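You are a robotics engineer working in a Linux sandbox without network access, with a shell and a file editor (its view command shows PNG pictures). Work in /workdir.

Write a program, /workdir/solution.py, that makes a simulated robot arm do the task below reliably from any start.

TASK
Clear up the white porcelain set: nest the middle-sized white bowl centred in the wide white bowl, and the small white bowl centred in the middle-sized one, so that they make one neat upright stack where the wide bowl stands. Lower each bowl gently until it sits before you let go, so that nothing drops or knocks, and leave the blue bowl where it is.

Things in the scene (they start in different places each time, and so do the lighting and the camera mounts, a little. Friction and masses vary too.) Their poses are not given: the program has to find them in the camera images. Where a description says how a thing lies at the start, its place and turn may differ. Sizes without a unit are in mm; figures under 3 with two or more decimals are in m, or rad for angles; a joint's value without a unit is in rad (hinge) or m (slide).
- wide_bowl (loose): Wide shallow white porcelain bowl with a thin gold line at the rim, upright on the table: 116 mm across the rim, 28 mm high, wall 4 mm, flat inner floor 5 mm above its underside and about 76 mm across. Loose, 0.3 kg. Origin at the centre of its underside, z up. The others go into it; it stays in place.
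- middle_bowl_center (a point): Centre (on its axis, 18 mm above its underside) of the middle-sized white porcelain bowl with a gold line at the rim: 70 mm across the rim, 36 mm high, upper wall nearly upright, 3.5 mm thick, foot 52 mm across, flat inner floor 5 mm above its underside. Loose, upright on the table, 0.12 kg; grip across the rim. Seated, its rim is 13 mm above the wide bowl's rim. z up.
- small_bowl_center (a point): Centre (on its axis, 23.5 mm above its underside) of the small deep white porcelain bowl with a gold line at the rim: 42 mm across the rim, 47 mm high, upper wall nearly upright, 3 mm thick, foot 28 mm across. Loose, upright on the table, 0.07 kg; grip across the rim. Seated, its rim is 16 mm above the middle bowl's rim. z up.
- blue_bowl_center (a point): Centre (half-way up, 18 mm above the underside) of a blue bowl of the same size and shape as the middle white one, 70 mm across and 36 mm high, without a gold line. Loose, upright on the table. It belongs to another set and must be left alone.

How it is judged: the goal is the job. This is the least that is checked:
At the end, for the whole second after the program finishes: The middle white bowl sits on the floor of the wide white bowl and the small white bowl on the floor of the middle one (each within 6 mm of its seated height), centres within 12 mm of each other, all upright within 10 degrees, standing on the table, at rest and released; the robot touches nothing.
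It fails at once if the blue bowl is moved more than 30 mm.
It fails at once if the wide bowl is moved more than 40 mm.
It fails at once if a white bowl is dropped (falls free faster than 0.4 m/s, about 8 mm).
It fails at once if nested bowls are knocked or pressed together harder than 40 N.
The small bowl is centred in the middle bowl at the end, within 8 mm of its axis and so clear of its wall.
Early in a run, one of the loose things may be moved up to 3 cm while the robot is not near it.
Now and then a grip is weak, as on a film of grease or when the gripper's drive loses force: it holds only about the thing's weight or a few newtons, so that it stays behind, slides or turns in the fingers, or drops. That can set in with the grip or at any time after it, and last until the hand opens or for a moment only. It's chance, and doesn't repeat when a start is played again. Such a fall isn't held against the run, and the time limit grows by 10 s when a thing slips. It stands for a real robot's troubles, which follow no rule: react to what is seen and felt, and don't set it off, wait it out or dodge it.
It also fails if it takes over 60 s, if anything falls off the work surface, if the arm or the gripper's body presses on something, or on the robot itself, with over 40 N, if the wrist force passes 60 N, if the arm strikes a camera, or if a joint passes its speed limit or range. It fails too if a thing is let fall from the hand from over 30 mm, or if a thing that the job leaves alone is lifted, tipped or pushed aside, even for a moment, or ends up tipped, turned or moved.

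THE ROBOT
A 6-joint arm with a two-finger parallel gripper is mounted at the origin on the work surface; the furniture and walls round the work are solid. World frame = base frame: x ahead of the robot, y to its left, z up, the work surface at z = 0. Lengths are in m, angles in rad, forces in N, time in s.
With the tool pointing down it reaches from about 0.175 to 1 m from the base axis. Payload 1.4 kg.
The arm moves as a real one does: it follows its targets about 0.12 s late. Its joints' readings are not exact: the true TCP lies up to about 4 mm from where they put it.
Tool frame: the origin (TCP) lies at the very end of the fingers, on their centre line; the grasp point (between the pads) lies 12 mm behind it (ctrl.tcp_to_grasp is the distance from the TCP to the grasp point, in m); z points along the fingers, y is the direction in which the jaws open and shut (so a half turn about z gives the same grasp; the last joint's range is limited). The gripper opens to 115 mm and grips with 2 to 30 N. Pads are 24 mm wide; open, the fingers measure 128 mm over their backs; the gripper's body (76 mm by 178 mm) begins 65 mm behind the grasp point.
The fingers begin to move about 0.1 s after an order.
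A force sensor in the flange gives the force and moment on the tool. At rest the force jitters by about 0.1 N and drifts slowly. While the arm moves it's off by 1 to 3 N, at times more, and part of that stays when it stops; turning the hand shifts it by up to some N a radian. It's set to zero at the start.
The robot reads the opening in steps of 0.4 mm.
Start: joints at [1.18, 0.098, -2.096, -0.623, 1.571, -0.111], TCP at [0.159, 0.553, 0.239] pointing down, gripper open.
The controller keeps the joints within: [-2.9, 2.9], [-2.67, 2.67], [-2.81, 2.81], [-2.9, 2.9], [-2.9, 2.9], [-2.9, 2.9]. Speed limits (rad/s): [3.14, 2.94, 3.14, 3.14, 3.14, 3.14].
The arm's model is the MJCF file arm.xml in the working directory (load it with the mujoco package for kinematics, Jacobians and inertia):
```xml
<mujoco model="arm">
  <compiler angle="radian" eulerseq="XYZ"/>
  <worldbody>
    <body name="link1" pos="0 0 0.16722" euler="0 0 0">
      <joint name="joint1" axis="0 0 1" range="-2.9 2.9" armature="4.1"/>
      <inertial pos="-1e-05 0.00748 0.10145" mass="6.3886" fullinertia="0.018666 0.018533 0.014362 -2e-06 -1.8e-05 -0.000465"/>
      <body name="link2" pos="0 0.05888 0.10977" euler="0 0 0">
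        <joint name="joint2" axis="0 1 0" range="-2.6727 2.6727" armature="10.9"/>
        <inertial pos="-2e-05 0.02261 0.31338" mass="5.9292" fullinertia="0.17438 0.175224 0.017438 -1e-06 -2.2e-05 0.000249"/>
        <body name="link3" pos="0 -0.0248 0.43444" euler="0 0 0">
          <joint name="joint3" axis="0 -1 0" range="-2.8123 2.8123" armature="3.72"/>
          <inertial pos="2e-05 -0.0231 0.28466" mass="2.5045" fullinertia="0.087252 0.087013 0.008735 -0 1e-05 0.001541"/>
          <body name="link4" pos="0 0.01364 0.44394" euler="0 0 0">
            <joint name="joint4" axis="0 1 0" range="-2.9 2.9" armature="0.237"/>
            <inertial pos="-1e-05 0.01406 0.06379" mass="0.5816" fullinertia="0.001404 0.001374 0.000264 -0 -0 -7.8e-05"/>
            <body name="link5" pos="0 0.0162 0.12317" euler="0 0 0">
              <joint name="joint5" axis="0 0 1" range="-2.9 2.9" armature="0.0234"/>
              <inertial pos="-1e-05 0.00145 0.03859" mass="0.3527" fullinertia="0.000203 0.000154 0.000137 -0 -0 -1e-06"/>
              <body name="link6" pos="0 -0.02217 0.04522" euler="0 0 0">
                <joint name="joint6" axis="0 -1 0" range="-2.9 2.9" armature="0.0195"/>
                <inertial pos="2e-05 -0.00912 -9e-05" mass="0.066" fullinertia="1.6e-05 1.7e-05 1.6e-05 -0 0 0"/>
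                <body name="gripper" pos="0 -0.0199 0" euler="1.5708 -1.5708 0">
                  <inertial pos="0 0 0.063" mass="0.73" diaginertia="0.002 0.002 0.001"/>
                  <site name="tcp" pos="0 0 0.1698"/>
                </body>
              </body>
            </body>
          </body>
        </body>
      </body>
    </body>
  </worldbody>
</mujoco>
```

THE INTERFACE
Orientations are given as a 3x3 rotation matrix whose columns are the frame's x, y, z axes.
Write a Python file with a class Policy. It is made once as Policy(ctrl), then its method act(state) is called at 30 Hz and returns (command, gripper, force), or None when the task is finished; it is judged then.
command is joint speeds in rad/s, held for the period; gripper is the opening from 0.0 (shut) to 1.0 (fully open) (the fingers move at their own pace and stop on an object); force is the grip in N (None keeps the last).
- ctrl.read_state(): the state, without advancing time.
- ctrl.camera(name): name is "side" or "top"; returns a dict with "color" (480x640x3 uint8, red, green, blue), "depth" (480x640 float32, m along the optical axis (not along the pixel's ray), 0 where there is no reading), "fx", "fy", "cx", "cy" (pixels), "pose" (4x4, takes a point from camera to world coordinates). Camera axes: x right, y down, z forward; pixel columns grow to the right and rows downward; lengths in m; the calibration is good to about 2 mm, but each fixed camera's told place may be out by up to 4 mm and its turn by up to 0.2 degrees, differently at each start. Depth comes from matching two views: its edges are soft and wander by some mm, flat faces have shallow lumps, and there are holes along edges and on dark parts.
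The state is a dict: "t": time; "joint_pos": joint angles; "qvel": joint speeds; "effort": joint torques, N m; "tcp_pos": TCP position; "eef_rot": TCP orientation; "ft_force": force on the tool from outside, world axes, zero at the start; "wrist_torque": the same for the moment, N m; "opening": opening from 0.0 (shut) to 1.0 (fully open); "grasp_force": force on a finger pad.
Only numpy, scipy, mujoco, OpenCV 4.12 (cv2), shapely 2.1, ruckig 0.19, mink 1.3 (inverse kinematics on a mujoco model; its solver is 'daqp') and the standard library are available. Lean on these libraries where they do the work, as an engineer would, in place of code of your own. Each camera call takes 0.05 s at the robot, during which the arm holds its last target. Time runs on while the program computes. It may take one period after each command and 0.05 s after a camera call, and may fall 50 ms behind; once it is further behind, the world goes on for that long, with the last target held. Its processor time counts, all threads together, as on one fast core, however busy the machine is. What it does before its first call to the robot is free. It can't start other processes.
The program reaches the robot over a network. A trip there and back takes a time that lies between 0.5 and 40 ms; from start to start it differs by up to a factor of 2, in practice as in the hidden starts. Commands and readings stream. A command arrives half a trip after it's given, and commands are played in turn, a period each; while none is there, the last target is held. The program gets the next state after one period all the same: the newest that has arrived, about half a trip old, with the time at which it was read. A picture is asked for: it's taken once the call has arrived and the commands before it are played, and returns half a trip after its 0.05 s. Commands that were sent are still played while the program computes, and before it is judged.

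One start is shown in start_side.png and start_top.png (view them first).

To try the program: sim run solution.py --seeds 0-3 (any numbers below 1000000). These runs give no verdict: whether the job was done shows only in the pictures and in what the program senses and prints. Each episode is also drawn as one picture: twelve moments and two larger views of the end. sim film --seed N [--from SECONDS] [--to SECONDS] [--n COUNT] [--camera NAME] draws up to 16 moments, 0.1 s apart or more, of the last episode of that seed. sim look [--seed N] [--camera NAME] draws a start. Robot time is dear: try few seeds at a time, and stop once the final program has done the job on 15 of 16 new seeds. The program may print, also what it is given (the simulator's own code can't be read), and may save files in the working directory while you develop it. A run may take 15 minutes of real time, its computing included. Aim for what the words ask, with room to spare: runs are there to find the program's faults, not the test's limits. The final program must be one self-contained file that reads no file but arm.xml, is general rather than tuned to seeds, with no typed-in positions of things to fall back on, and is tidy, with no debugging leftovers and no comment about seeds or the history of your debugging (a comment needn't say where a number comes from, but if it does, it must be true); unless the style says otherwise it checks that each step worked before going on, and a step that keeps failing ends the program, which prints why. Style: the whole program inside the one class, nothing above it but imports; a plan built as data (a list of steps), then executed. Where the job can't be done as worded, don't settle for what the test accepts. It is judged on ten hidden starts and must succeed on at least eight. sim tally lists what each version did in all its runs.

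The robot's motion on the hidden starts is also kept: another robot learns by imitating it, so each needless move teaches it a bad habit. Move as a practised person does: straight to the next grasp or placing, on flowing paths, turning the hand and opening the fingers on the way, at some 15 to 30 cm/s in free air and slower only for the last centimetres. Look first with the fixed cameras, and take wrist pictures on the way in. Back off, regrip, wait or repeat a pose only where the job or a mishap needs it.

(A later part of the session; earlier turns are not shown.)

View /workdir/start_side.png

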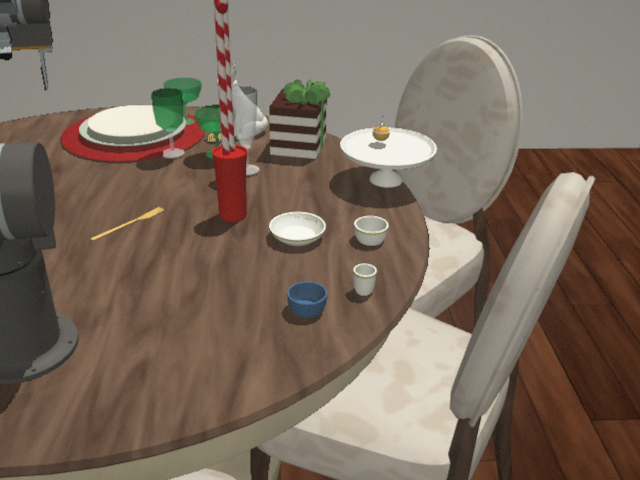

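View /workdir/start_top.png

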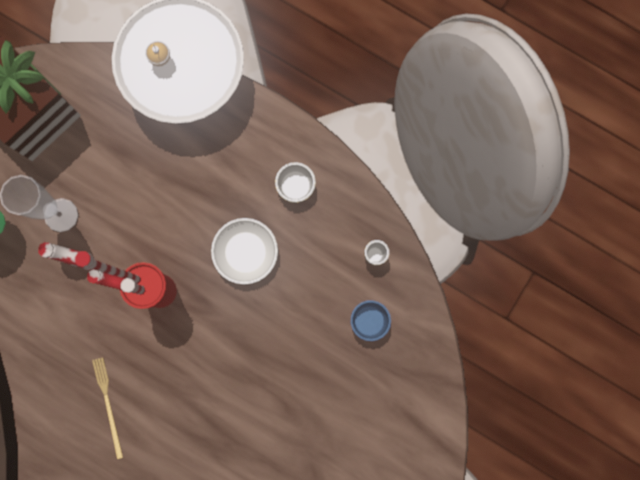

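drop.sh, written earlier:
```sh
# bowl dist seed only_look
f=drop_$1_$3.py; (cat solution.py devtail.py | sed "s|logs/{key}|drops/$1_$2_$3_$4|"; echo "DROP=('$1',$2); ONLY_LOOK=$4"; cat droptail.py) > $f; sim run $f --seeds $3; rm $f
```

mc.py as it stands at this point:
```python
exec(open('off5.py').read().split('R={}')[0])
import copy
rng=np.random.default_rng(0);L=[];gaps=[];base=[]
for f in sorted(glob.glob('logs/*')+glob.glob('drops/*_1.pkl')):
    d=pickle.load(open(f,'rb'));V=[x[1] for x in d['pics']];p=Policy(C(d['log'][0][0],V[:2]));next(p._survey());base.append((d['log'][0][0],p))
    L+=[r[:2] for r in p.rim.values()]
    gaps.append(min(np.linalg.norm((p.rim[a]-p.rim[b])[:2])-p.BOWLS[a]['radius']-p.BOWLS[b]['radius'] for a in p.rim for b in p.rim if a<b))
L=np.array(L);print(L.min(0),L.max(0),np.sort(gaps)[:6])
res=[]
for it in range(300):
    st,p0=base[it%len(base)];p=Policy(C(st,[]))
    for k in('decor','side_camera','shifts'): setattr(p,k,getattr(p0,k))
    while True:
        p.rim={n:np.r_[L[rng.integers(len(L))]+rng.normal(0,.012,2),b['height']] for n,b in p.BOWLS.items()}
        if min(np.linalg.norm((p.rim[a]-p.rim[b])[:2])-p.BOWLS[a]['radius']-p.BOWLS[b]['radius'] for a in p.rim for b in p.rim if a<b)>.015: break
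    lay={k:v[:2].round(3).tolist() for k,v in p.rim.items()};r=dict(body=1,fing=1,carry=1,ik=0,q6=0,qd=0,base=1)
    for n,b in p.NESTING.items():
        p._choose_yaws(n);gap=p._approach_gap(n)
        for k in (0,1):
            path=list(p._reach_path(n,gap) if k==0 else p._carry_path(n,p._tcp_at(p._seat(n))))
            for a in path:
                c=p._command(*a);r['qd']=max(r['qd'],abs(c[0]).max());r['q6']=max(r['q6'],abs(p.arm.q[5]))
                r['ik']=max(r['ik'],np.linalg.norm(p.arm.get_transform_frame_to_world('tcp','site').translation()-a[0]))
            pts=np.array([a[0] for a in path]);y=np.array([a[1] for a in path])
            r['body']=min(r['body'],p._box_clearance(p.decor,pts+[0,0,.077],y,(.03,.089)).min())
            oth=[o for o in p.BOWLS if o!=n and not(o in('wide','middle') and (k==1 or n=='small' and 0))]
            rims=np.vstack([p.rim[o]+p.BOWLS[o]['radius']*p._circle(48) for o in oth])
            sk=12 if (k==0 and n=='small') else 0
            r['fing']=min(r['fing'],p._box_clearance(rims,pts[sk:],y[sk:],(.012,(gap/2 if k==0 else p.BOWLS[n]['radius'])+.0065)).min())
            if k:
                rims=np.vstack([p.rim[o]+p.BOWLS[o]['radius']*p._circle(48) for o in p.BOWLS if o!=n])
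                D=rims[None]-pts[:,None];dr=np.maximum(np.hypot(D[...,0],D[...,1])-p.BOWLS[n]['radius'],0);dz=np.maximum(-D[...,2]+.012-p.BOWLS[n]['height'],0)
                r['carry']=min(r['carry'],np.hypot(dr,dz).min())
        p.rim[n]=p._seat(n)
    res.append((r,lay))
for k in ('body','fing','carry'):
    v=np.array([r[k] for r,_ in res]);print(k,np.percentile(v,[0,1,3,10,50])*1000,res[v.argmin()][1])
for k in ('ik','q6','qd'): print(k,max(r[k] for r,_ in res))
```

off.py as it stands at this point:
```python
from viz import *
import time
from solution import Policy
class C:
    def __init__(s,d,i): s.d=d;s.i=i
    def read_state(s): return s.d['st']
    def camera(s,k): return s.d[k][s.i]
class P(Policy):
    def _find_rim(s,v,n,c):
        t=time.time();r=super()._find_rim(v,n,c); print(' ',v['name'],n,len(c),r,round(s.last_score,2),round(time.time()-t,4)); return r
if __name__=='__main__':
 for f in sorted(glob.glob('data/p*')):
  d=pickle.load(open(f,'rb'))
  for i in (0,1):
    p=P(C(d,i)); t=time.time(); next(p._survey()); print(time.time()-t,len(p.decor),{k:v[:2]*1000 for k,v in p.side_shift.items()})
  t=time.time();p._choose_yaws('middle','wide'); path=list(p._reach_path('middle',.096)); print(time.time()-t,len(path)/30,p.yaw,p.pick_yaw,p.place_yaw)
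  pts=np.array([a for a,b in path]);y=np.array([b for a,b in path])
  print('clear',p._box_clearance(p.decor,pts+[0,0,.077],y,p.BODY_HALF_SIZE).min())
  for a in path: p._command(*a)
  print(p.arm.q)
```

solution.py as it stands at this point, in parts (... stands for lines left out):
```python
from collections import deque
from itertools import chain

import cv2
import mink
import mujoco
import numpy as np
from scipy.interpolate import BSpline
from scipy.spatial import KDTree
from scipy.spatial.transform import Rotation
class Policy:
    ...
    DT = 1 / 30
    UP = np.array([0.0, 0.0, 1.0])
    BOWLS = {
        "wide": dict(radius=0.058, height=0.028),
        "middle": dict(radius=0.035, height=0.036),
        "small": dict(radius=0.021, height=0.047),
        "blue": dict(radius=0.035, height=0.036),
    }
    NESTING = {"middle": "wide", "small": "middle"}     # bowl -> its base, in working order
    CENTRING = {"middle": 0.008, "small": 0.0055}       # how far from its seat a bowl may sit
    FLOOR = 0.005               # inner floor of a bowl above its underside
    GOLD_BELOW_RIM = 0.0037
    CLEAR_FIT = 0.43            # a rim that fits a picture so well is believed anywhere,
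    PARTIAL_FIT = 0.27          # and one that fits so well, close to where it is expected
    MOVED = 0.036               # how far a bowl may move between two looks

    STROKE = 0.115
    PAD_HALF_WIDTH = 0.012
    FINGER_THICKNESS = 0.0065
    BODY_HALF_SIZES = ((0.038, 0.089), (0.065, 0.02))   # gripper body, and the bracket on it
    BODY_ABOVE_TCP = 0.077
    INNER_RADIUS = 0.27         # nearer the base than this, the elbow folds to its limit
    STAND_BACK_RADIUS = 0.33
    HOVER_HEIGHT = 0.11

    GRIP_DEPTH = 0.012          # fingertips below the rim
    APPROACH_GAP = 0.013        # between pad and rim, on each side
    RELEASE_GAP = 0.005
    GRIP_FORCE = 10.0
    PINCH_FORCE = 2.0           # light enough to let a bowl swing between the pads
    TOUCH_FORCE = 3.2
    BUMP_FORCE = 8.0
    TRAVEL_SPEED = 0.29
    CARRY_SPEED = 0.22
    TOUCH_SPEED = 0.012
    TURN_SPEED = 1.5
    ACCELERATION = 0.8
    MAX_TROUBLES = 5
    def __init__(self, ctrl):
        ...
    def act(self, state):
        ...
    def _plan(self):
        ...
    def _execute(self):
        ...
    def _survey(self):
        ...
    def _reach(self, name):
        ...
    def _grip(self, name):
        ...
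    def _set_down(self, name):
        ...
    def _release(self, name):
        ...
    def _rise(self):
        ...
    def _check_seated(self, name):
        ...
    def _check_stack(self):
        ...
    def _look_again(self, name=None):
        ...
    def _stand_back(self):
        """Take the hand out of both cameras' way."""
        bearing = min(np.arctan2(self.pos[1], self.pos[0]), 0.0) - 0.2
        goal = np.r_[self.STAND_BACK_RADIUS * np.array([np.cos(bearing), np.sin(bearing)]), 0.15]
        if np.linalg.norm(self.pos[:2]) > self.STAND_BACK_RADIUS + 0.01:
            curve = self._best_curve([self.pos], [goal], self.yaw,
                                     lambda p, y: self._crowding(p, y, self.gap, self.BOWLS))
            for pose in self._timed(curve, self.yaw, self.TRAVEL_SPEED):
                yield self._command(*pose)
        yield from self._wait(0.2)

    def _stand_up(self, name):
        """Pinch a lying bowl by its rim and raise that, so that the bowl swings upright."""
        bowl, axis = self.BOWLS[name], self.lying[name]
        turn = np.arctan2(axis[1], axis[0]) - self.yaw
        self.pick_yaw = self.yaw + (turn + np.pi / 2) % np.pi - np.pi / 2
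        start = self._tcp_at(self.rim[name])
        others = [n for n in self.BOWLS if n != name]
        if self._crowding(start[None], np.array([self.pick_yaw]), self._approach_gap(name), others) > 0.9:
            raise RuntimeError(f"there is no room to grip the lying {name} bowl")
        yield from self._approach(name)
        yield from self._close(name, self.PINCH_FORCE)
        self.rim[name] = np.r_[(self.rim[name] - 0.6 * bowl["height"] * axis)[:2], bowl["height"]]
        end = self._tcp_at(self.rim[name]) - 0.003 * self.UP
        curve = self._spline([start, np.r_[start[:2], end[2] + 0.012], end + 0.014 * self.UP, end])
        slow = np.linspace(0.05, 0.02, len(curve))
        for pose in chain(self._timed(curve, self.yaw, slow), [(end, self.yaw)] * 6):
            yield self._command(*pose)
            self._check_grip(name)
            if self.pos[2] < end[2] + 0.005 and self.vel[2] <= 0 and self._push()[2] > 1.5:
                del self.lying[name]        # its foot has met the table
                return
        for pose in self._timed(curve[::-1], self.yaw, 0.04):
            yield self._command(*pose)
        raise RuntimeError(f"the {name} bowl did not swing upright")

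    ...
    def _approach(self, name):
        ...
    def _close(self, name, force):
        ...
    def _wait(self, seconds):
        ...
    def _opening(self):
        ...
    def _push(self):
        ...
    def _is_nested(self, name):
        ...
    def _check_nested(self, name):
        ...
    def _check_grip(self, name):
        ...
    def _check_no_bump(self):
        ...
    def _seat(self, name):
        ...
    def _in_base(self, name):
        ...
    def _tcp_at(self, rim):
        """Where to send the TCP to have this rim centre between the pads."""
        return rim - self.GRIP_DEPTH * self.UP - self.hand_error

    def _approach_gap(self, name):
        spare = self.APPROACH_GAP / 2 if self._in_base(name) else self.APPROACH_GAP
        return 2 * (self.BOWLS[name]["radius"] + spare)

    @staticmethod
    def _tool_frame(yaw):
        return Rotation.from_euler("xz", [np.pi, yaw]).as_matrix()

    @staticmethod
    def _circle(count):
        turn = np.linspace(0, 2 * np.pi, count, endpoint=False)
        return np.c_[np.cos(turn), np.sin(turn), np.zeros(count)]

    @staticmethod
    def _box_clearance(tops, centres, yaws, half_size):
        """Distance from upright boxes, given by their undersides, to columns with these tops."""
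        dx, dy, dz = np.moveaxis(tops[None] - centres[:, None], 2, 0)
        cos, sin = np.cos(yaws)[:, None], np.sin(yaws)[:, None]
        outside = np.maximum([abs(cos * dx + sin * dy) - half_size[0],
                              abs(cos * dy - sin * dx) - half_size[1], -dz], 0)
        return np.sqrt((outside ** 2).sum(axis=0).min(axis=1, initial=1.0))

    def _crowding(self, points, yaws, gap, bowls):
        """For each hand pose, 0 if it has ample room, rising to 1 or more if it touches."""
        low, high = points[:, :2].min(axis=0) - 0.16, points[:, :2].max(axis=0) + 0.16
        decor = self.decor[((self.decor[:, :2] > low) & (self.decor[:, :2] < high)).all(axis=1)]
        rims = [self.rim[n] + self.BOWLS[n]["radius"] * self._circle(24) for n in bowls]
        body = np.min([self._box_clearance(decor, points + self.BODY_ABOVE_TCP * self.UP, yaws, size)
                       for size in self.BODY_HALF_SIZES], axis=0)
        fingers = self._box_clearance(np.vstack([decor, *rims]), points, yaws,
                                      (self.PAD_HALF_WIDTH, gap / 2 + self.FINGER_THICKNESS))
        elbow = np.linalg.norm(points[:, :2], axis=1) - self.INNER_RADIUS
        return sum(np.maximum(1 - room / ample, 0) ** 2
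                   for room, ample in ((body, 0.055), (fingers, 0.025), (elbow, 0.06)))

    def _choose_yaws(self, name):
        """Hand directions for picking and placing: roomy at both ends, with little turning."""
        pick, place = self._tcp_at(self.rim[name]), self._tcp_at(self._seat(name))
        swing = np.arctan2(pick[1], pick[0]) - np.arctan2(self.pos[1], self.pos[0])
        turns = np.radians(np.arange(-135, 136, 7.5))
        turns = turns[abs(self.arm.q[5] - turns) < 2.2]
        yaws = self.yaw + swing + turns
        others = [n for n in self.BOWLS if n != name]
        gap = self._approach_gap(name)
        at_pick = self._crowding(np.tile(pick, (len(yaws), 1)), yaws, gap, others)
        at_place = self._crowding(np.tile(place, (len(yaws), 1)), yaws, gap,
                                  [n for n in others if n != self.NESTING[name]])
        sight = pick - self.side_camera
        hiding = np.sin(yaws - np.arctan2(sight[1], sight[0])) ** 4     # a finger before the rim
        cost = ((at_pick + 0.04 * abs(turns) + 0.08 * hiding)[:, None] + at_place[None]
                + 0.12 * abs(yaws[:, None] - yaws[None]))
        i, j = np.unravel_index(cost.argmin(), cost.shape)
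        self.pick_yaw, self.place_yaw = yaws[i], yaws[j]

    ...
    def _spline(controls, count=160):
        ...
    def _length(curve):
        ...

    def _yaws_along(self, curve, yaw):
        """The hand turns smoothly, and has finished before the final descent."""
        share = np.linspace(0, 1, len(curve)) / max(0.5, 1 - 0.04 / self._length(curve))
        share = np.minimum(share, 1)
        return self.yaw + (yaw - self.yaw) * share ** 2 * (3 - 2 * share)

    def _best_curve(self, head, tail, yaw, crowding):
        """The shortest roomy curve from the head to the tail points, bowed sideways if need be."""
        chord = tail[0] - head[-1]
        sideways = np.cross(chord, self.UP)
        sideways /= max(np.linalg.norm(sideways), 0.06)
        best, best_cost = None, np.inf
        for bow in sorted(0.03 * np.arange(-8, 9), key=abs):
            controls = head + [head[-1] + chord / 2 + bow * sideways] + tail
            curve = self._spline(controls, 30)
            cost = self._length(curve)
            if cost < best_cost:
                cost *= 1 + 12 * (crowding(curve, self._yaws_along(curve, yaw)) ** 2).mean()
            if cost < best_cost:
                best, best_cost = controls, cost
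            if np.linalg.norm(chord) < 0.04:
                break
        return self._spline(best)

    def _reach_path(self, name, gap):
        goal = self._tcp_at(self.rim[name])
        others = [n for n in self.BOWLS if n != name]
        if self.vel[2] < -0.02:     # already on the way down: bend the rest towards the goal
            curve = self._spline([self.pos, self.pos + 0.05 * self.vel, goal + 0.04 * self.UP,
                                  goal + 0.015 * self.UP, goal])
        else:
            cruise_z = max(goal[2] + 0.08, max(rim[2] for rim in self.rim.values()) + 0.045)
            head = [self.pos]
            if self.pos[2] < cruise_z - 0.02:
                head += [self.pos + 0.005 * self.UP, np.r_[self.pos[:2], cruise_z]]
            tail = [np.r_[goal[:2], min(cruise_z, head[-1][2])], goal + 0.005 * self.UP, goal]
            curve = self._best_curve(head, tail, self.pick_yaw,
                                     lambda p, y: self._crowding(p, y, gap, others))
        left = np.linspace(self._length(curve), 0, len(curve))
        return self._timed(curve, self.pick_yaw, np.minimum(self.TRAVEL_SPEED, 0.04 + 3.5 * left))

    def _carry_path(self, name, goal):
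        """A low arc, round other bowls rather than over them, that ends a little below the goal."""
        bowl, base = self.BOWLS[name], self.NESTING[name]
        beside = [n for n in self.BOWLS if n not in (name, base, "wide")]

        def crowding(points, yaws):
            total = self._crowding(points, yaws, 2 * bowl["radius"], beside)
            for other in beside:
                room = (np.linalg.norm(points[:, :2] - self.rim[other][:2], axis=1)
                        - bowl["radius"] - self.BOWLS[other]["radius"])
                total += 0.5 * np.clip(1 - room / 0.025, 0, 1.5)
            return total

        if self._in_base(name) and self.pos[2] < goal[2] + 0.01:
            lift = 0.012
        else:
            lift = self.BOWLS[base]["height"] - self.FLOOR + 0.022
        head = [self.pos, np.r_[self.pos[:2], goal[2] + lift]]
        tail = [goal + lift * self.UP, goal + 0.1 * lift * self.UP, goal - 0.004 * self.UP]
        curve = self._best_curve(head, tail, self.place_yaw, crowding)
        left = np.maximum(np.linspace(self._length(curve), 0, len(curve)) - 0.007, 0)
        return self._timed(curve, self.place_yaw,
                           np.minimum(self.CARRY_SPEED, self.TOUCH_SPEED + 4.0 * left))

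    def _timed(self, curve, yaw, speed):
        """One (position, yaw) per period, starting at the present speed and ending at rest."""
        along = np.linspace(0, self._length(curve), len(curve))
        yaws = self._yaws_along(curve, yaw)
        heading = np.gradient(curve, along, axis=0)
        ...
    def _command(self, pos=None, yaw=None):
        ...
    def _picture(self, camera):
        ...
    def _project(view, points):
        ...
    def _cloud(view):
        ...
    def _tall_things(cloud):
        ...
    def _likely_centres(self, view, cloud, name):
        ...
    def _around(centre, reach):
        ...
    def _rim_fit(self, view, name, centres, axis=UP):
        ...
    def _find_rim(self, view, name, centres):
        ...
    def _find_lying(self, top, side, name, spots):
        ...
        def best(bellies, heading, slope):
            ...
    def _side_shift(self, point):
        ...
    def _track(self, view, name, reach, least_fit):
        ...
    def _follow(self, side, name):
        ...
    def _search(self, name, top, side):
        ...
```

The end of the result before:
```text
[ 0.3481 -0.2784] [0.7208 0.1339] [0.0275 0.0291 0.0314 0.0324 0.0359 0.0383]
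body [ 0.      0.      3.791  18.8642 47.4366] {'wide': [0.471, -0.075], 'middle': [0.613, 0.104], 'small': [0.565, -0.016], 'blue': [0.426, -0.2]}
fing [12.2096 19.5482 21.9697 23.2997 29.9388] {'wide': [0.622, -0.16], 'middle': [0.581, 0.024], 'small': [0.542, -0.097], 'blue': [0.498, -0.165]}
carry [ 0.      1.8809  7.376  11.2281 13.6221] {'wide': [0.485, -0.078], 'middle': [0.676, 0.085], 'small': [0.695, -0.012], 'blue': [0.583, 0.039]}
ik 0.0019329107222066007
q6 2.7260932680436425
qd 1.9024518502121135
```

```bash
cd /workdir; python - <<'E'
s=open('mc.py').read()
s=s.replace("base=1)\n","base=1);r['paths']=[];r['decor']=p.decor\n").replace("            r['body']=min","            r['paths'].append((pts,y));r['body']=min")
s+='''
ims=[]
for k,cnt in (('body',8),('carry',4)):
  for r,lay in sorted(res,key=lambda x:x[0][k])[:cnt]:
    im=np.zeros((520,490,3),np.uint8); px=lambda q:(int((.42-q[1])*700),int((.9-q[0])*700))
    for q in r['decor']: cv2.circle(im,px(q),3,cm(q[2:][None],0,.6)[0,0].tolist(),-1)
    for n,c in lay.items(): cv2.circle(im,px(c),int(p.BOWLS[n]['radius']*700),(255,255,255) if n!='blue' else (255,99,0))
    for (pts,y),col in zip(r['paths'],((120,120,120),(0,200,0),(90,90,200),(0,200,255))):
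        cv2.polylines(im,[np.array([px(a) for a in pts])],False,col)
        cl=p._box_clearance(r['decor'],pts+[0,0,.077],y,(.03,.089));i=cl.argmin()
        if cl[i]<.015: a=pts[i];R=p._tool_frame(y[i]); cv2.polylines(im,[np.array([px(a+R@[i*.03,j*.089,0]) for i,j in((1,1),(1,-1),(-1,-1),(-1,1))])],True,col)
    cv2.putText(im,f'{k} {r[k]*1000:.0f}',(5,20),0,.6,(255,255,255));ims.append(im)
cv2.imwrite('m.png',np.vstack([np.hstack(ims[i:i+4]) for i in range(0,len(ims),4)]))
'''
open('mc.py','w').write(s)
E
OMP_NUM_THREADS=1 python mc.py >/dev/null
```

View /workdir/m.png

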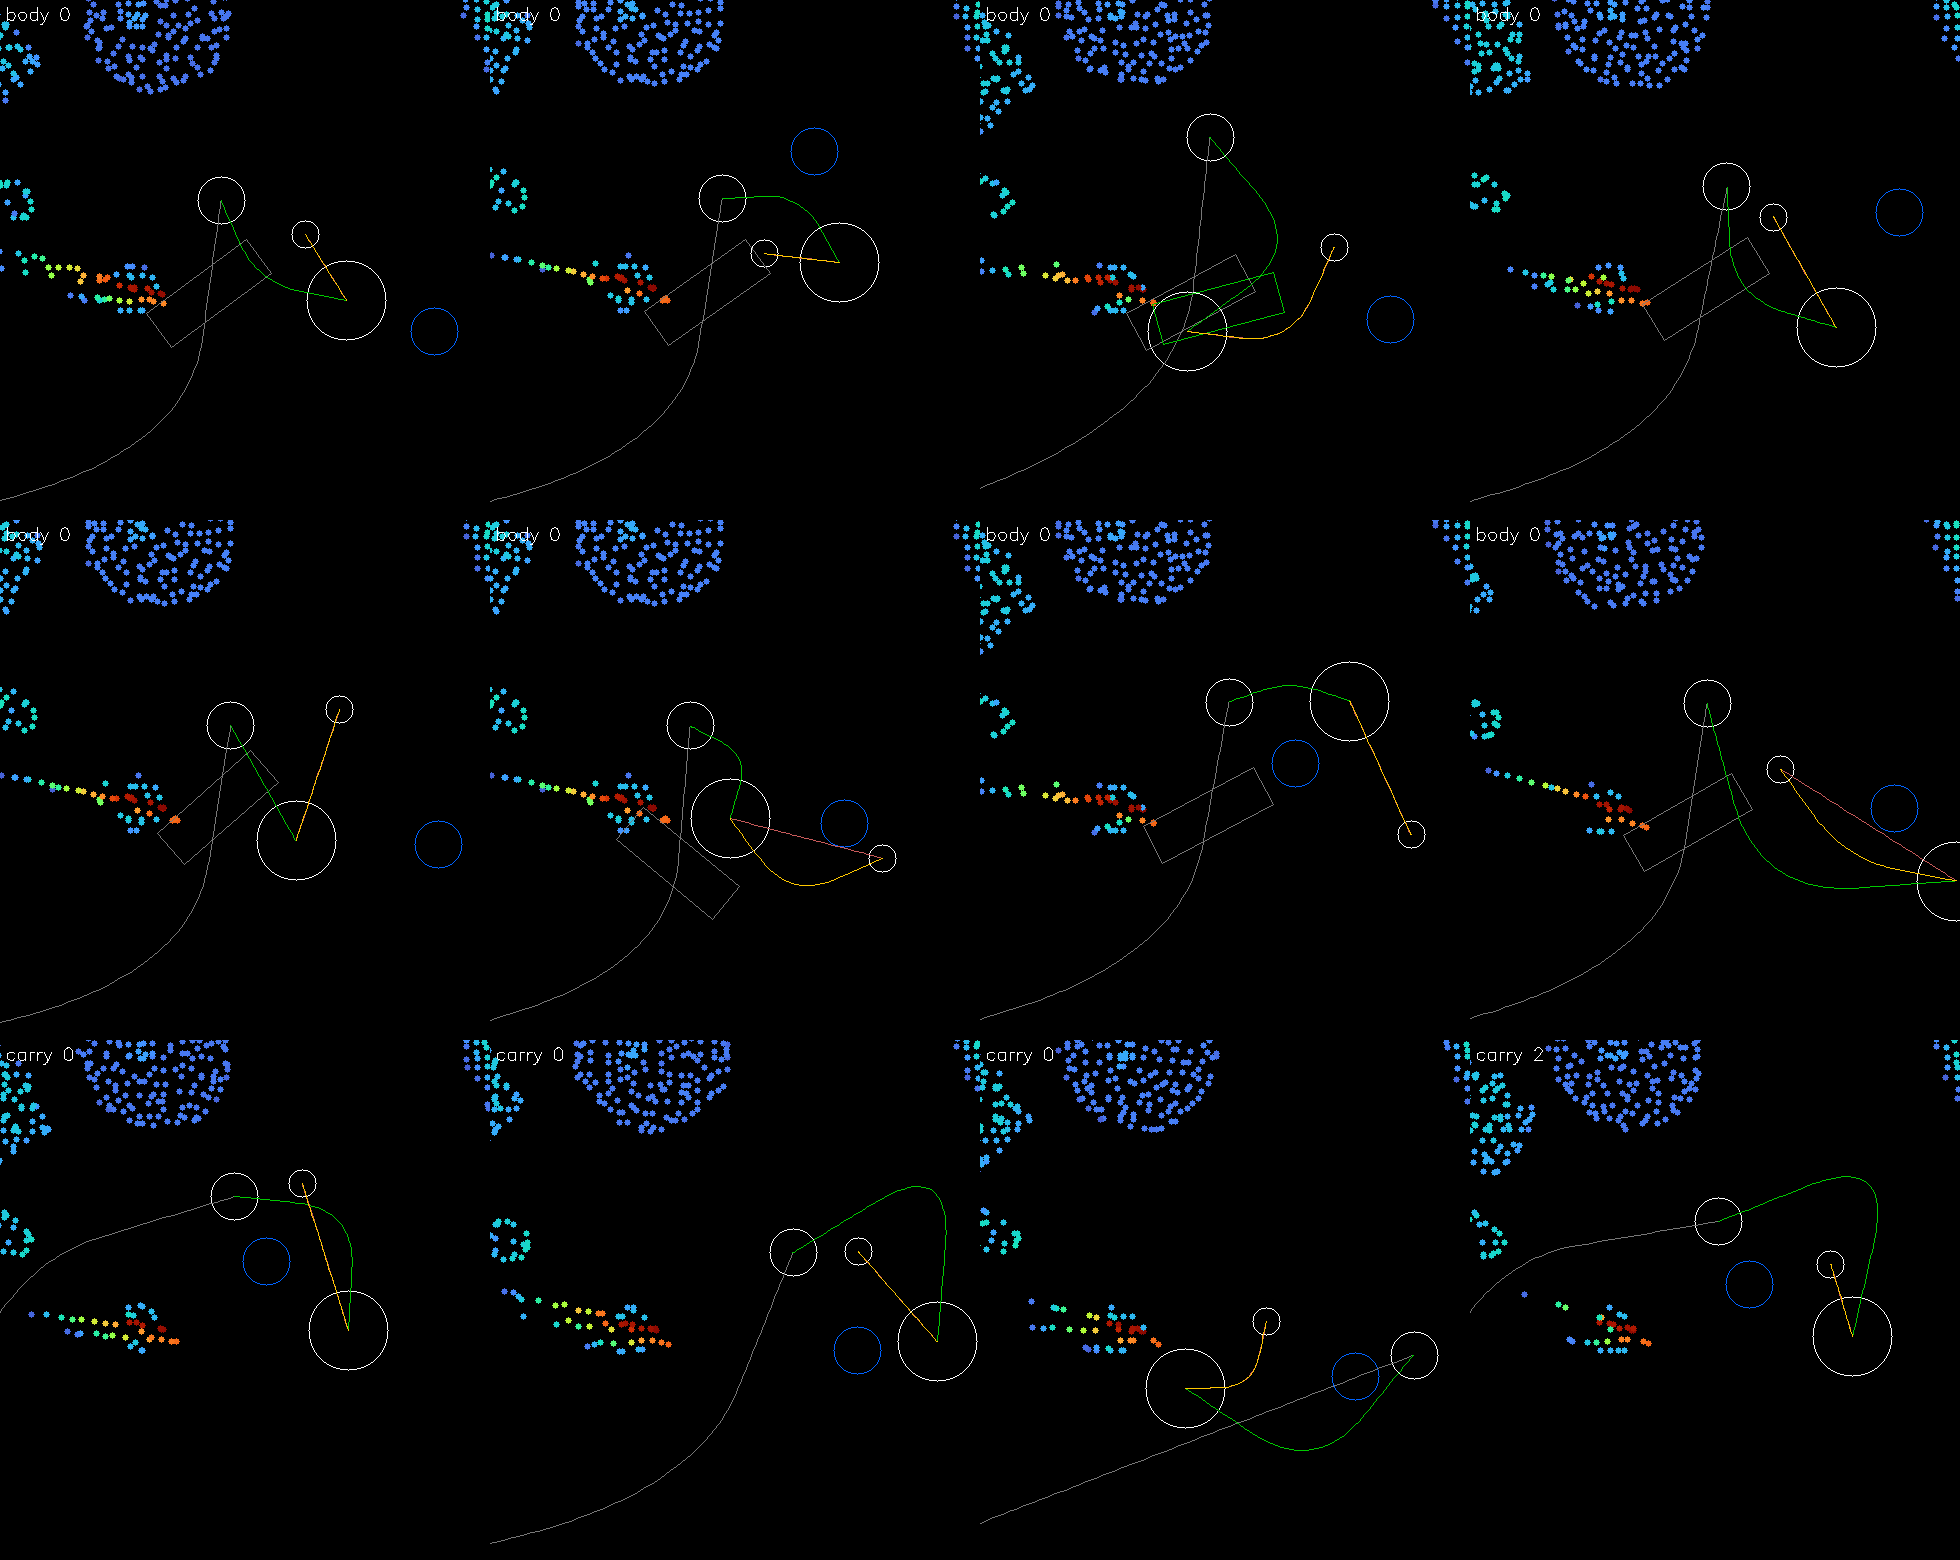

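```bash
cd /workdir; python - <<'E'
s=open('solution.py').read()
def rep(a,b):
    global s
    assert s.count(a)==1,a
    s=s.replace(a,b)
rep('''    INNER_RADIUS =''','''    ARM_HALF_SIZE = (0.17, 0.035)   # wrist and forearm, as a box that trails the hand
    ARM_ABOVE_TCP = 0.16
    ARM_OFFSET = 0.064              # the hand is so far to the left of the arm's plane
    INNER_RADIUS =''')
a=s.index('        low, high = points');b=s.index('    def _choose_yaws')
s=s[:a]+'''        near = KDTree(points[:, :2]).query(self.decor[:, :2])[0] < 0.15
        rims = [self.rim[n] + self.BOWLS[n]["radius"] * self._circle(24) for n in bowls]
        fingers = self._box_clearance(np.vstack([self.decor[near], *rims]), points, yaws,
                                      (self.PAD_HALF_WIDTH, gap / 2 + self.FINGER_THICKNESS))
        body = np.min([self._box_clearance(self.decor[near], points + self.BODY_ABOVE_TCP * self.UP,
                                           yaws, size) for size in self.BODY_HALF_SIZES], axis=0)
        radius = np.linalg.norm(points[:, :2], axis=1)
        plane = np.arctan2(points[:, 1], points[:, 0]) - self.ARM_OFFSET / radius
        behind = points - self.ARM_HALF_SIZE[0] * np.c_[np.cos(plane), np.sin(plane), 0 * plane]
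        arm = self._box_clearance(self.decor[self.decor[:, 2] > self.ARM_ABOVE_TCP],
                                  behind + self.ARM_ABOVE_TCP * self.UP, plane, self.ARM_HALF_SIZE)
        return (self._lack(fingers, 0.025) + self._lack(body, 0.055) + 2 * self._lack(arm, 0.03)
                + self._lack(radius - self.INNER_RADIUS, 0.06))

'''+s[b:]
rep('''    def _crowding(''','''    @staticmethod
    def _lack(room, ample):
        return np.maximum(1 - room / ample, 0) ** 2

    def _crowding(''')
a=s.index('    def _best_curve');b=s.index('    def _reach_path')
s=s[:a]+'''    def _best_curve(self, routes, yaw, crowding):
        """The shortest roomy curve along one of these routes, bowed sideways if need be.

        A route is a pair of lists: the control points at its head and those at its tail.
        """
        best, best_cost = None, np.inf
        for bow, share, (head, tail) in product(sorted(range(-10, 11), key=abs), (0.5, 0.75), routes):
            chord = tail[0] - head[-1]
            via = head[-1] + share * chord + 0.07 * bow * np.cross(chord, self.UP)
            curve = self._spline(head + [via] + tail, 40)
            cost = self._length(curve)
            if cost < best_cost:
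                cost += 10 * cost * (crowding(curve, self._yaws_along(curve, yaw)) ** 2).mean()
            if cost < best_cost:
                best, best_cost = head + [via] + tail, cost
            if best_cost < 1.01 * self._length(curve) and abs(bow) > 1 and share == 0.5 and (head, tail) is routes[0]:
                break
        return self._spline(best)

'''.replace('''            if best_cost < 1.01 * self._length(curve) and abs(bow) > 1 and share == 0.5 and (head, tail) is routes[0]:
                break
''','')+s[b:]
rep("self._best_curve([self.pos], [goal], self.yaw,","self._best_curve([([self.pos], [goal])], self.yaw,")
rep("self._best_curve(head, tail, self.pick_yaw,","self._best_curve([(head, tail)], self.pick_yaw,")
rep("import chain","import chain, product")
a=s.index('    def _carry_path');b=s.index('        left = np.maximum(np.linspace')
s=s[:a]+'''    def _carry_path(self, name, goal):
        """A low arc that ends a little below the goal, round the blue bowl rather than over it."""
        bowl, base = self.BOWLS[name], self.NESTING[name]
        beside = [n for n in self.BOWLS if n not in (name, base, "wide")]

        def crowding(points, yaws):
            total = self._crowding(points, yaws, 2 * bowl["radius"], beside)
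            underside = points[:, 2] + self.GRIP_DEPTH - bowl["height"]
            for other in beside:
                apart = (np.linalg.norm(points[:, :2] - self.rim[other][:2], axis=1)
                         - bowl["radius"] - self.BOWLS[other]["radius"])
                room = np.hypot(np.maximum(apart, 0), np.maximum(underside - self.rim[other][2], 0))
                total += 2 * self._lack(room, 0.025) + (0.4 if other == "blue" else 0.1) * (apart < 0.005)
            return total

        if self._in_base(name) and self.pos[2] < goal[2] + 0.01:
            lifts = [0.012]
        else:
            lifts = self.BOWLS[base]["height"] - self.FLOOR + np.array([0.022, 0.05])
        routes = [([self.pos, np.r_[self.pos[:2], goal[2] + lift]],
                   [goal + lift * self.UP, goal + 0.1 * lift * self.UP, goal - 0.004 * self.UP])
                  for lift in lifts]
        curve = self._best_curve(routes, self.place_yaw, crowding)
'''+s[b:]
open('solution.py','w').write(s)
m=open('mc.py').read()
m=m.replace("            path=list(","            t0=time.process_time();path=list(").replace("            for a in path:\n","            r.setdefault('cpu',[]).append(time.process_time()-t0)\n            for a in path:\n").replace("import copy","import time")
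m+="\nprint('cpu',np.percentile([r['cpu'] for r,_ in res],[50,90,100],axis=0))"
open('mc.py','w').write(m)
E
OMP_NUM_THREADS=1 python mc.py
```

View /workdir/m.png

```text
[ 0.3481 -0.2784] [0.7208 0.1339] [0.0275 0.0291 0.0314 0.0324 0.0359 0.0383]
body [ 2.5592  9.2515 19.243  26.4344 50.2313] {'wide': [0.478, -0.181], 'middle': [0.615, 0.124], 'small': [0.476, 0.042], 'blue': [0.632, -0.052]}
fing [12.2096 20.1318 22.0007 23.4314 30.6625] {'wide': [0.622, -0.16], 'middle': [0.581, 0.024], 'small': [0.542, -0.097], 'blue': [0.498, -0.165]}
carry [ 9.626  10.2005 11.1306 12.2882 13.9453] {'wide': [0.572, -0.179], 'middle': [0.624, -0.085], 'small': [0.493, -0.03], 'blue': [0.694, 0.089]}
ik 0.0002935007171709867
q6 2.726093267894069
qd 1.912944894959625
cpu [[0.04   0.0452 0.124  0.0449]
 [0.1198 0.2    0.1759 0.1681]
 [0.2023 0.4006 0.2286 0.3898]]
```

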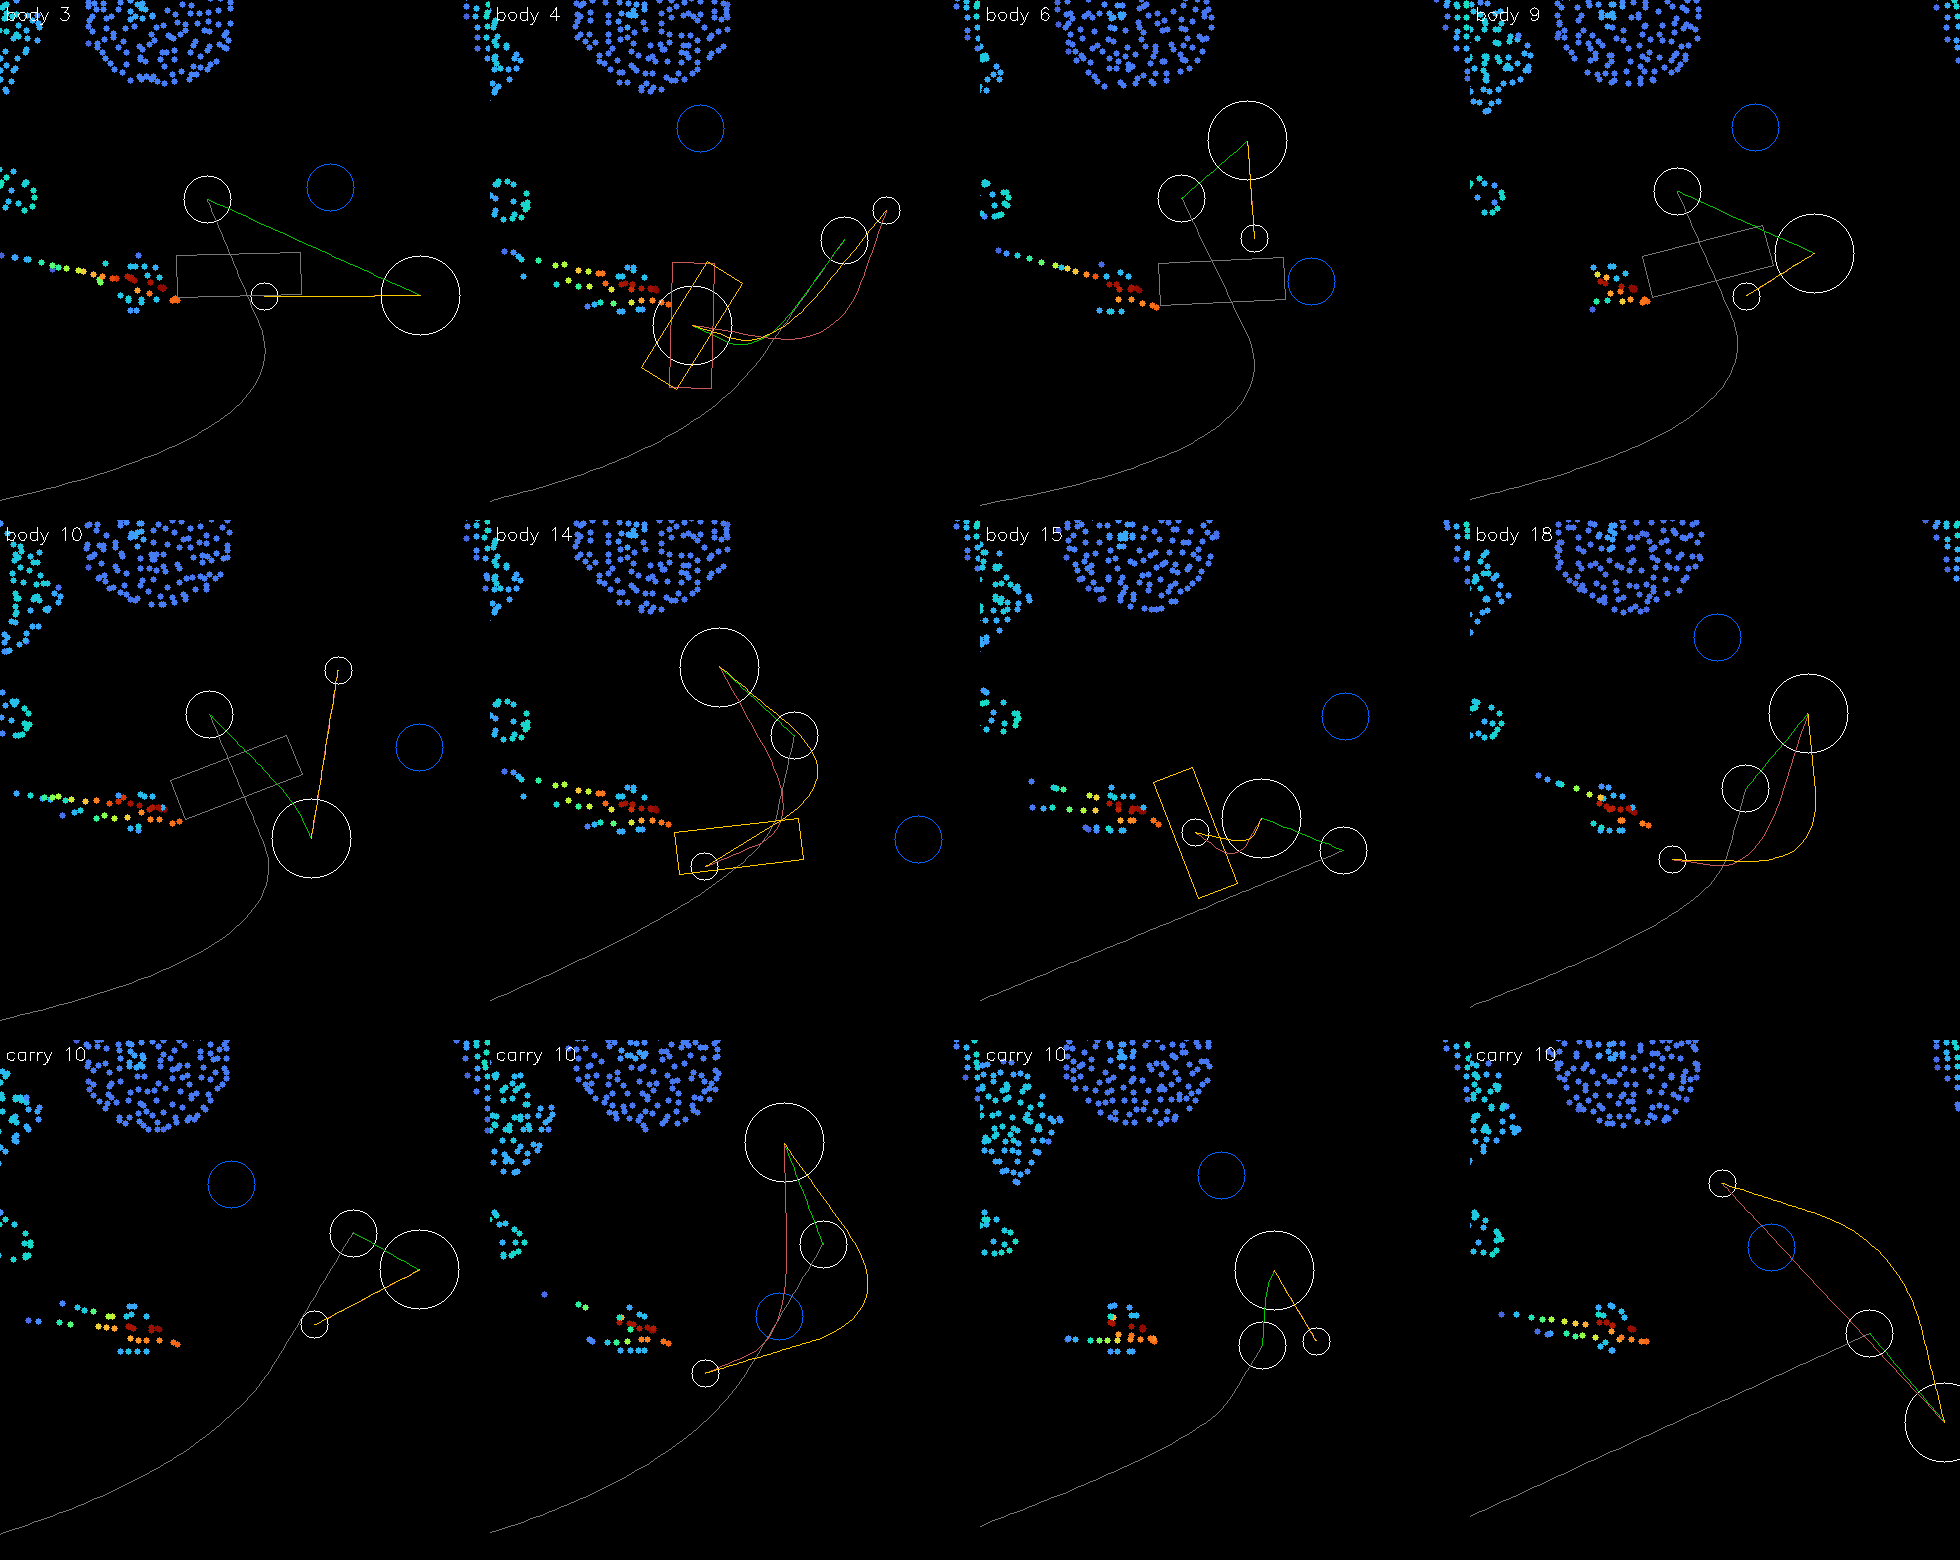

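```bash
cd /workdir; python - <<'E'
s=open('solution.py').read()
def rep(a,b):
    global s
    assert s.count(a)==1,a
    s=s.replace(a,b)
rep("range(-10, 11)","range(-7, 8)");rep("0.07 * bow","0.1 * bow")
rep('''        others = [n for n in self.BOWLS if n != name]
        if self.vel[2] < -0.02:''','''        others = [n for n in self.BOWLS if n != name     # but for those the hand rises out of
                  and np.linalg.norm((self.rim[n] - self.pos)[:2]) > self.BOWLS[n]["radius"]]
        if self.vel[2] < -0.02:''')
open('solution.py','w').write(s)
E
OMP_NUM_THREADS=1 python mc.py; sh drop.sh small 0.08 24 0;  sh drop.sh small 0.015 27 0; sh drop.sh middle 0.085 28 0; sh drop.sh small 0.07 29 0
```

```text
[ 0.3481 -0.2784] [0.7208 0.1339] [0.0275 0.0291 0.0314 0.0324 0.0359 0.0383]
body [ 3.9083 12.0706 19.126  26.6995 51.5476] {'wide': [0.435, 0.131], 'middle': [0.557, -0.086], 'small': [0.6, -0.147], 'blue': [0.716, 0.119]}
fing [12.2096 20.1318 22.0007 23.4636 30.8896] {'wide': [0.622, -0.16], 'middle': [0.581, 0.024], 'small': [0.542, -0.097], 'blue': [0.498, -0.165]}
carry [ 9.626  10.1481 10.8545 12.2882 13.946 ] {'wide': [0.572, -0.179], 'middle': [0.624, -0.085], 'small': [0.493, -0.03], 'blue': [0.694, 0.089]}
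ik 0.0002926756326474727
q6 2.726093268634583
qd 1.9105892484492895
cpu [[0.0393 0.0373 0.0186 0.0367]
 [0.0911 0.151  0.0903 0.1625]
 [0.1405 0.2725 0.1379 0.2422]]
seed 24: ran (27.37 s, 0.11 s of it while the program computed)
  peaks (forces smoothed over 0.04 s; joint_speed as a share of its limit): {'wrist_N': 5.79, 'joint_speed': 0.33}
  printed:
    0.00 _survey
    0.16 _reach middle
    2.99   track side blue 0.036 True [-0.4 -2.6] 0.76
    2.99   track side middle 0.036 True [23.4 -1.8] 0.85
    4.08 _set_down middle
    6.24   touch dz 4.6 F [-1.7 -0.1  6.6]
    6.44   track side middle 0.01 True [ 0.  -2.2] 0.42
    6.54 _reach small
    9.50 _set_down small
    11.33 FORCED DROP ('small', 0.08)
    set_down: the small bowl is not in the fingers
    11.73 _rise
    12.10 _look_again small
    12.30   track side small 0.02 False [0. 0.] 0.03
    12.30 _stand_back
    14.22   search wide [0. 0. 0.] {}
    14.22   search middle [ 0.2 -2.  13. ] {}
    14.22   search small [ -43.3 -115.9   -2.1] {'small': array([-21.5, -93.1,  29.6])}
    14.22   search blue [-132.6 -105.6    8. ] {'small': array([-21.5, -93.1,  29.6])}
    14.22 _stand_up small
    18.28   touch dz 0.4 F [0.2 1.1 3.3]
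    18.48 _rise
    19.15 _look_again small
    19.35   track side small 0.02 False [0. 0.] 0.4
    19.35   track side blue 0.02 True [-1.  -4.4] 0.76
    19.35 _stand_back
    20.98   search wide [0. 0. 0.] {}
    20.98   search middle [ 0.4 -2.  13. ] {}
    20.98   search small [-36.6 -86.9  19. ] {}
    20.98   search blue [-132.4 -105.7    8. ] {}
    20.98 _reach small
    22.36   track side blue 0.036 True [-1.2 -5.2] 0.74
    23.52   track side small 0.01 True [-0.8  0. ] 0.41
    23.52 _set_down small
    25.16   touch dz 6.4 F [-1.6  0.1  7.5]
    25.36 _rise
    25.96   track side small 0.008 True [-2.2 -2.4] 0.7
    26.06 end hand_err [-3.3  5.5 -0. ] mid-wide [-0.6 -1.2 13. ] small-mid [-2.4 -2.4 16. ]
    log 1697
seed 24 drawn, picture: /workdir/pics/film_25_24.png
1 run
seed 27: ran (15.87 s)
  peaks (forces smoothed over 0.04 s; joint_speed as a share of its limit): {'wrist_N': 6.72, 'joint_speed': 0.24}
  printed:
    0.00 _survey
    0.16 _reach middle
    4.19   track side middle 0.01 True [ 1.6 -2.6] 0.64
    4.19 _set_down middle
    6.25   touch dz 1.0 F [-1.5 -0.2  7. ]
    6.55 _reach small
    8.84 _set_down small
    10.07 FORCED DROP ('small', 0.015)
    set_down: the small bowl is not in the fingers
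    10.47 _rise
    11.04 _look_again small
    11.24   track side middle 0.02 True [3.8 2.8] 0.52
    11.24   track side small 0.02 True [-6.6  2.2] 0.72
    11.24 _reach small
    12.53 _set_down small
    13.67   touch dz 0.9 F [-1.7  0.5  7.9]
    13.87 _rise
    14.57 end hand_err [ 2.  -2.6  0. ] mid-wide [ 6.   2.8 13. ] small-mid [ 1.   0.2 16. ]
    log 9811
seed 27 drawn, picture: /workdir/pics/film_26_27.png
1 run
seed 28: ran (34.64 s, 0.12 s of it while the program computed)
  peaks (forces smoothed over 0.04 s; joint_speed as a share of its limit): {'wrist_N': 3.18, 'joint_speed': 0.32}
  printed:
    0.00 _survey
    0.15 _reach middle
    3.18   track side middle 0.036 True [-17.8  -5. ] 0.85
    4.31   track side middle 0.01 True [-0.4  2.8] 0.62
    4.31 _set_down middle
    5.53 FORCED DROP ('middle', 0.085)
    set_down: the middle bowl is not in the fingers
    5.93 _rise
    6.40 _look_again middle
    6.60   track side middle 0.02 False [0. 0.] 0.03
    6.60 _stand_back
    8.33   search wide [0. 0. 0.] {}
    8.33   search middle [-12.6   5.4  13. ] {}
    8.33   search small [81.7 69.  19. ] {}
    8.33   search blue [-210.5 -294.     8. ] {}
    8.33 _reach middle
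    grip: no firm grip on the middle bowl
    11.32 _rise
    12.02 _look_again middle
    12.22   track side middle 0.02 False [0. 0.] 0.31
    12.22 _stand_back
    13.88   search wide [0. 0. 0.] {}
    13.88   search middle [-14.    5.8  13. ] {}
    13.88   search small [81.8 69.  19. ] {}
    13.88   search blue [-210.3 -294.     8. ] {}
    13.88 _reach middle
    15.18   track side middle 0.004 True [ 3.2 -0.8] 0.31
    grip: no firm grip on the middle bowl
    16.80 _rise
    17.50 _look_again middle
    17.70   track side middle 0.02 False [0. 0.] 0.33
    17.70 _stand_back
    19.39   search wide [0. 0. 0.] {}
    19.39   search middle [-12.4   5.2  13. ] {}
    19.39   search small [81.8 69.  19. ] {}
    19.39   search blue [-210.4 -294.1    8. ] {}
    19.39 _reach middle
    grip: no firm grip on the middle bowl
    22.31 _rise
    23.01 _look_again middle
    23.21   track side middle 0.02 False [0. 0.] 0.32
    23.21 _stand_back
    24.88   search wide [0. 0. 0.] {}
    24.88   search middle [-11.2   5.2  13. ] {}
    24.88   search small [81.8 68.9 19. ] {}
    24.88   search blue [-210.3 -294.     8. ] {}
    24.88 _reach middle
    grip: no firm grip on the middle bowl
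    27.78 _rise
    28.48 _look_again middle
    28.68   track side middle 0.02 False [0. 0.] 0.32
    28.68 _stand_back
    30.38   search wide [0. 0. 0.] {}
    30.38   search middle [-14.6   5.8  13. ] {}
    30.38   search small [81.9 69.  19. ] {}
    30.38   search blue [-210.2 -293.9    8. ] {}
    30.38 _reach middle
    31.68   track side middle 0.004 True [5.2 0. ] 0.31
    grip: no firm grip on the middle bowl
    giving up: the steps keep failing
    33.29 end hand_err [-0.3  3.6 -0. ] mid-wide [-8.8  7.  13. ] small-mid [91.3 63.   6. ]
    log 4721
seed 28 drawn, picture: /workdir/pics/film_27_28.png
1 run
seed 29: ran (26.26 s, 0.23 s of it while the program computed)
  peaks (forces smoothed over 0.04 s; joint_speed as a share of its limit): {'wrist_N': 6.61, 'joint_speed': 0.56}
  printed:
    0.00 _survey
    0.20 _reach middle
    2.93   track side middle 0.036 True [28.  -3.2] 0.8
    4.09 _set_down middle
    6.24   touch dz 1.1 F [-1.5 -0.2  7.1]
    6.54 _reach small
    9.31 _set_down small
    10.87 FORCED DROP ('small', 0.07)
    set_down: the small bowl is not in the fingers
    11.27 _rise
    11.70 _look_again small
    11.90   track side small 0.02 False [0. 0.] 0.03
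    11.90 _stand_back
    13.56   search wide [0. 0. 0.] {}
    13.56   search middle [ 0.4 -0.8 13. ] {}
    13.56   search small [ -71.8 -114.1   -2.1] {'small': array([-53.4, -79.2,  29.6])}
    13.56   search blue [ 94.6 -87.8   8. ] {'small': array([-53.4, -79.2,  29.6])}
    13.56 _stand_up small
    17.40   touch dz 0.3 F [-0.3  0.2  2.6]
    17.60 _rise
    18.27 _look_again small
    18.47   track side small 0.02 False [0. 0.] 0.39
    18.47 _stand_back
    19.80   search wide [0. 0. 0.] {}
    19.80   search middle [ 0.6 -0.8 13. ] {}
    19.80   search small [-55.1 -88.4  19. ] {}
    19.80   search blue [ 94.8 -87.8   8. ] {}
    19.80 _reach small
    22.02   track side small 0.01 True [-1.6 -0.2] 0.39
    22.02 _set_down small
    24.05   touch dz 1.3 F [-1.6 -0.5  6.8]
    24.25 _rise
    24.95 end hand_err [-2.4  0.7  0. ] mid-wide [-0.6 -1.8 13. ] small-mid [ 1.  -0.6 16. ]
    log 0997
seed 29 drawn, picture: /workdir/pics/film_28_29.png
1 run
```

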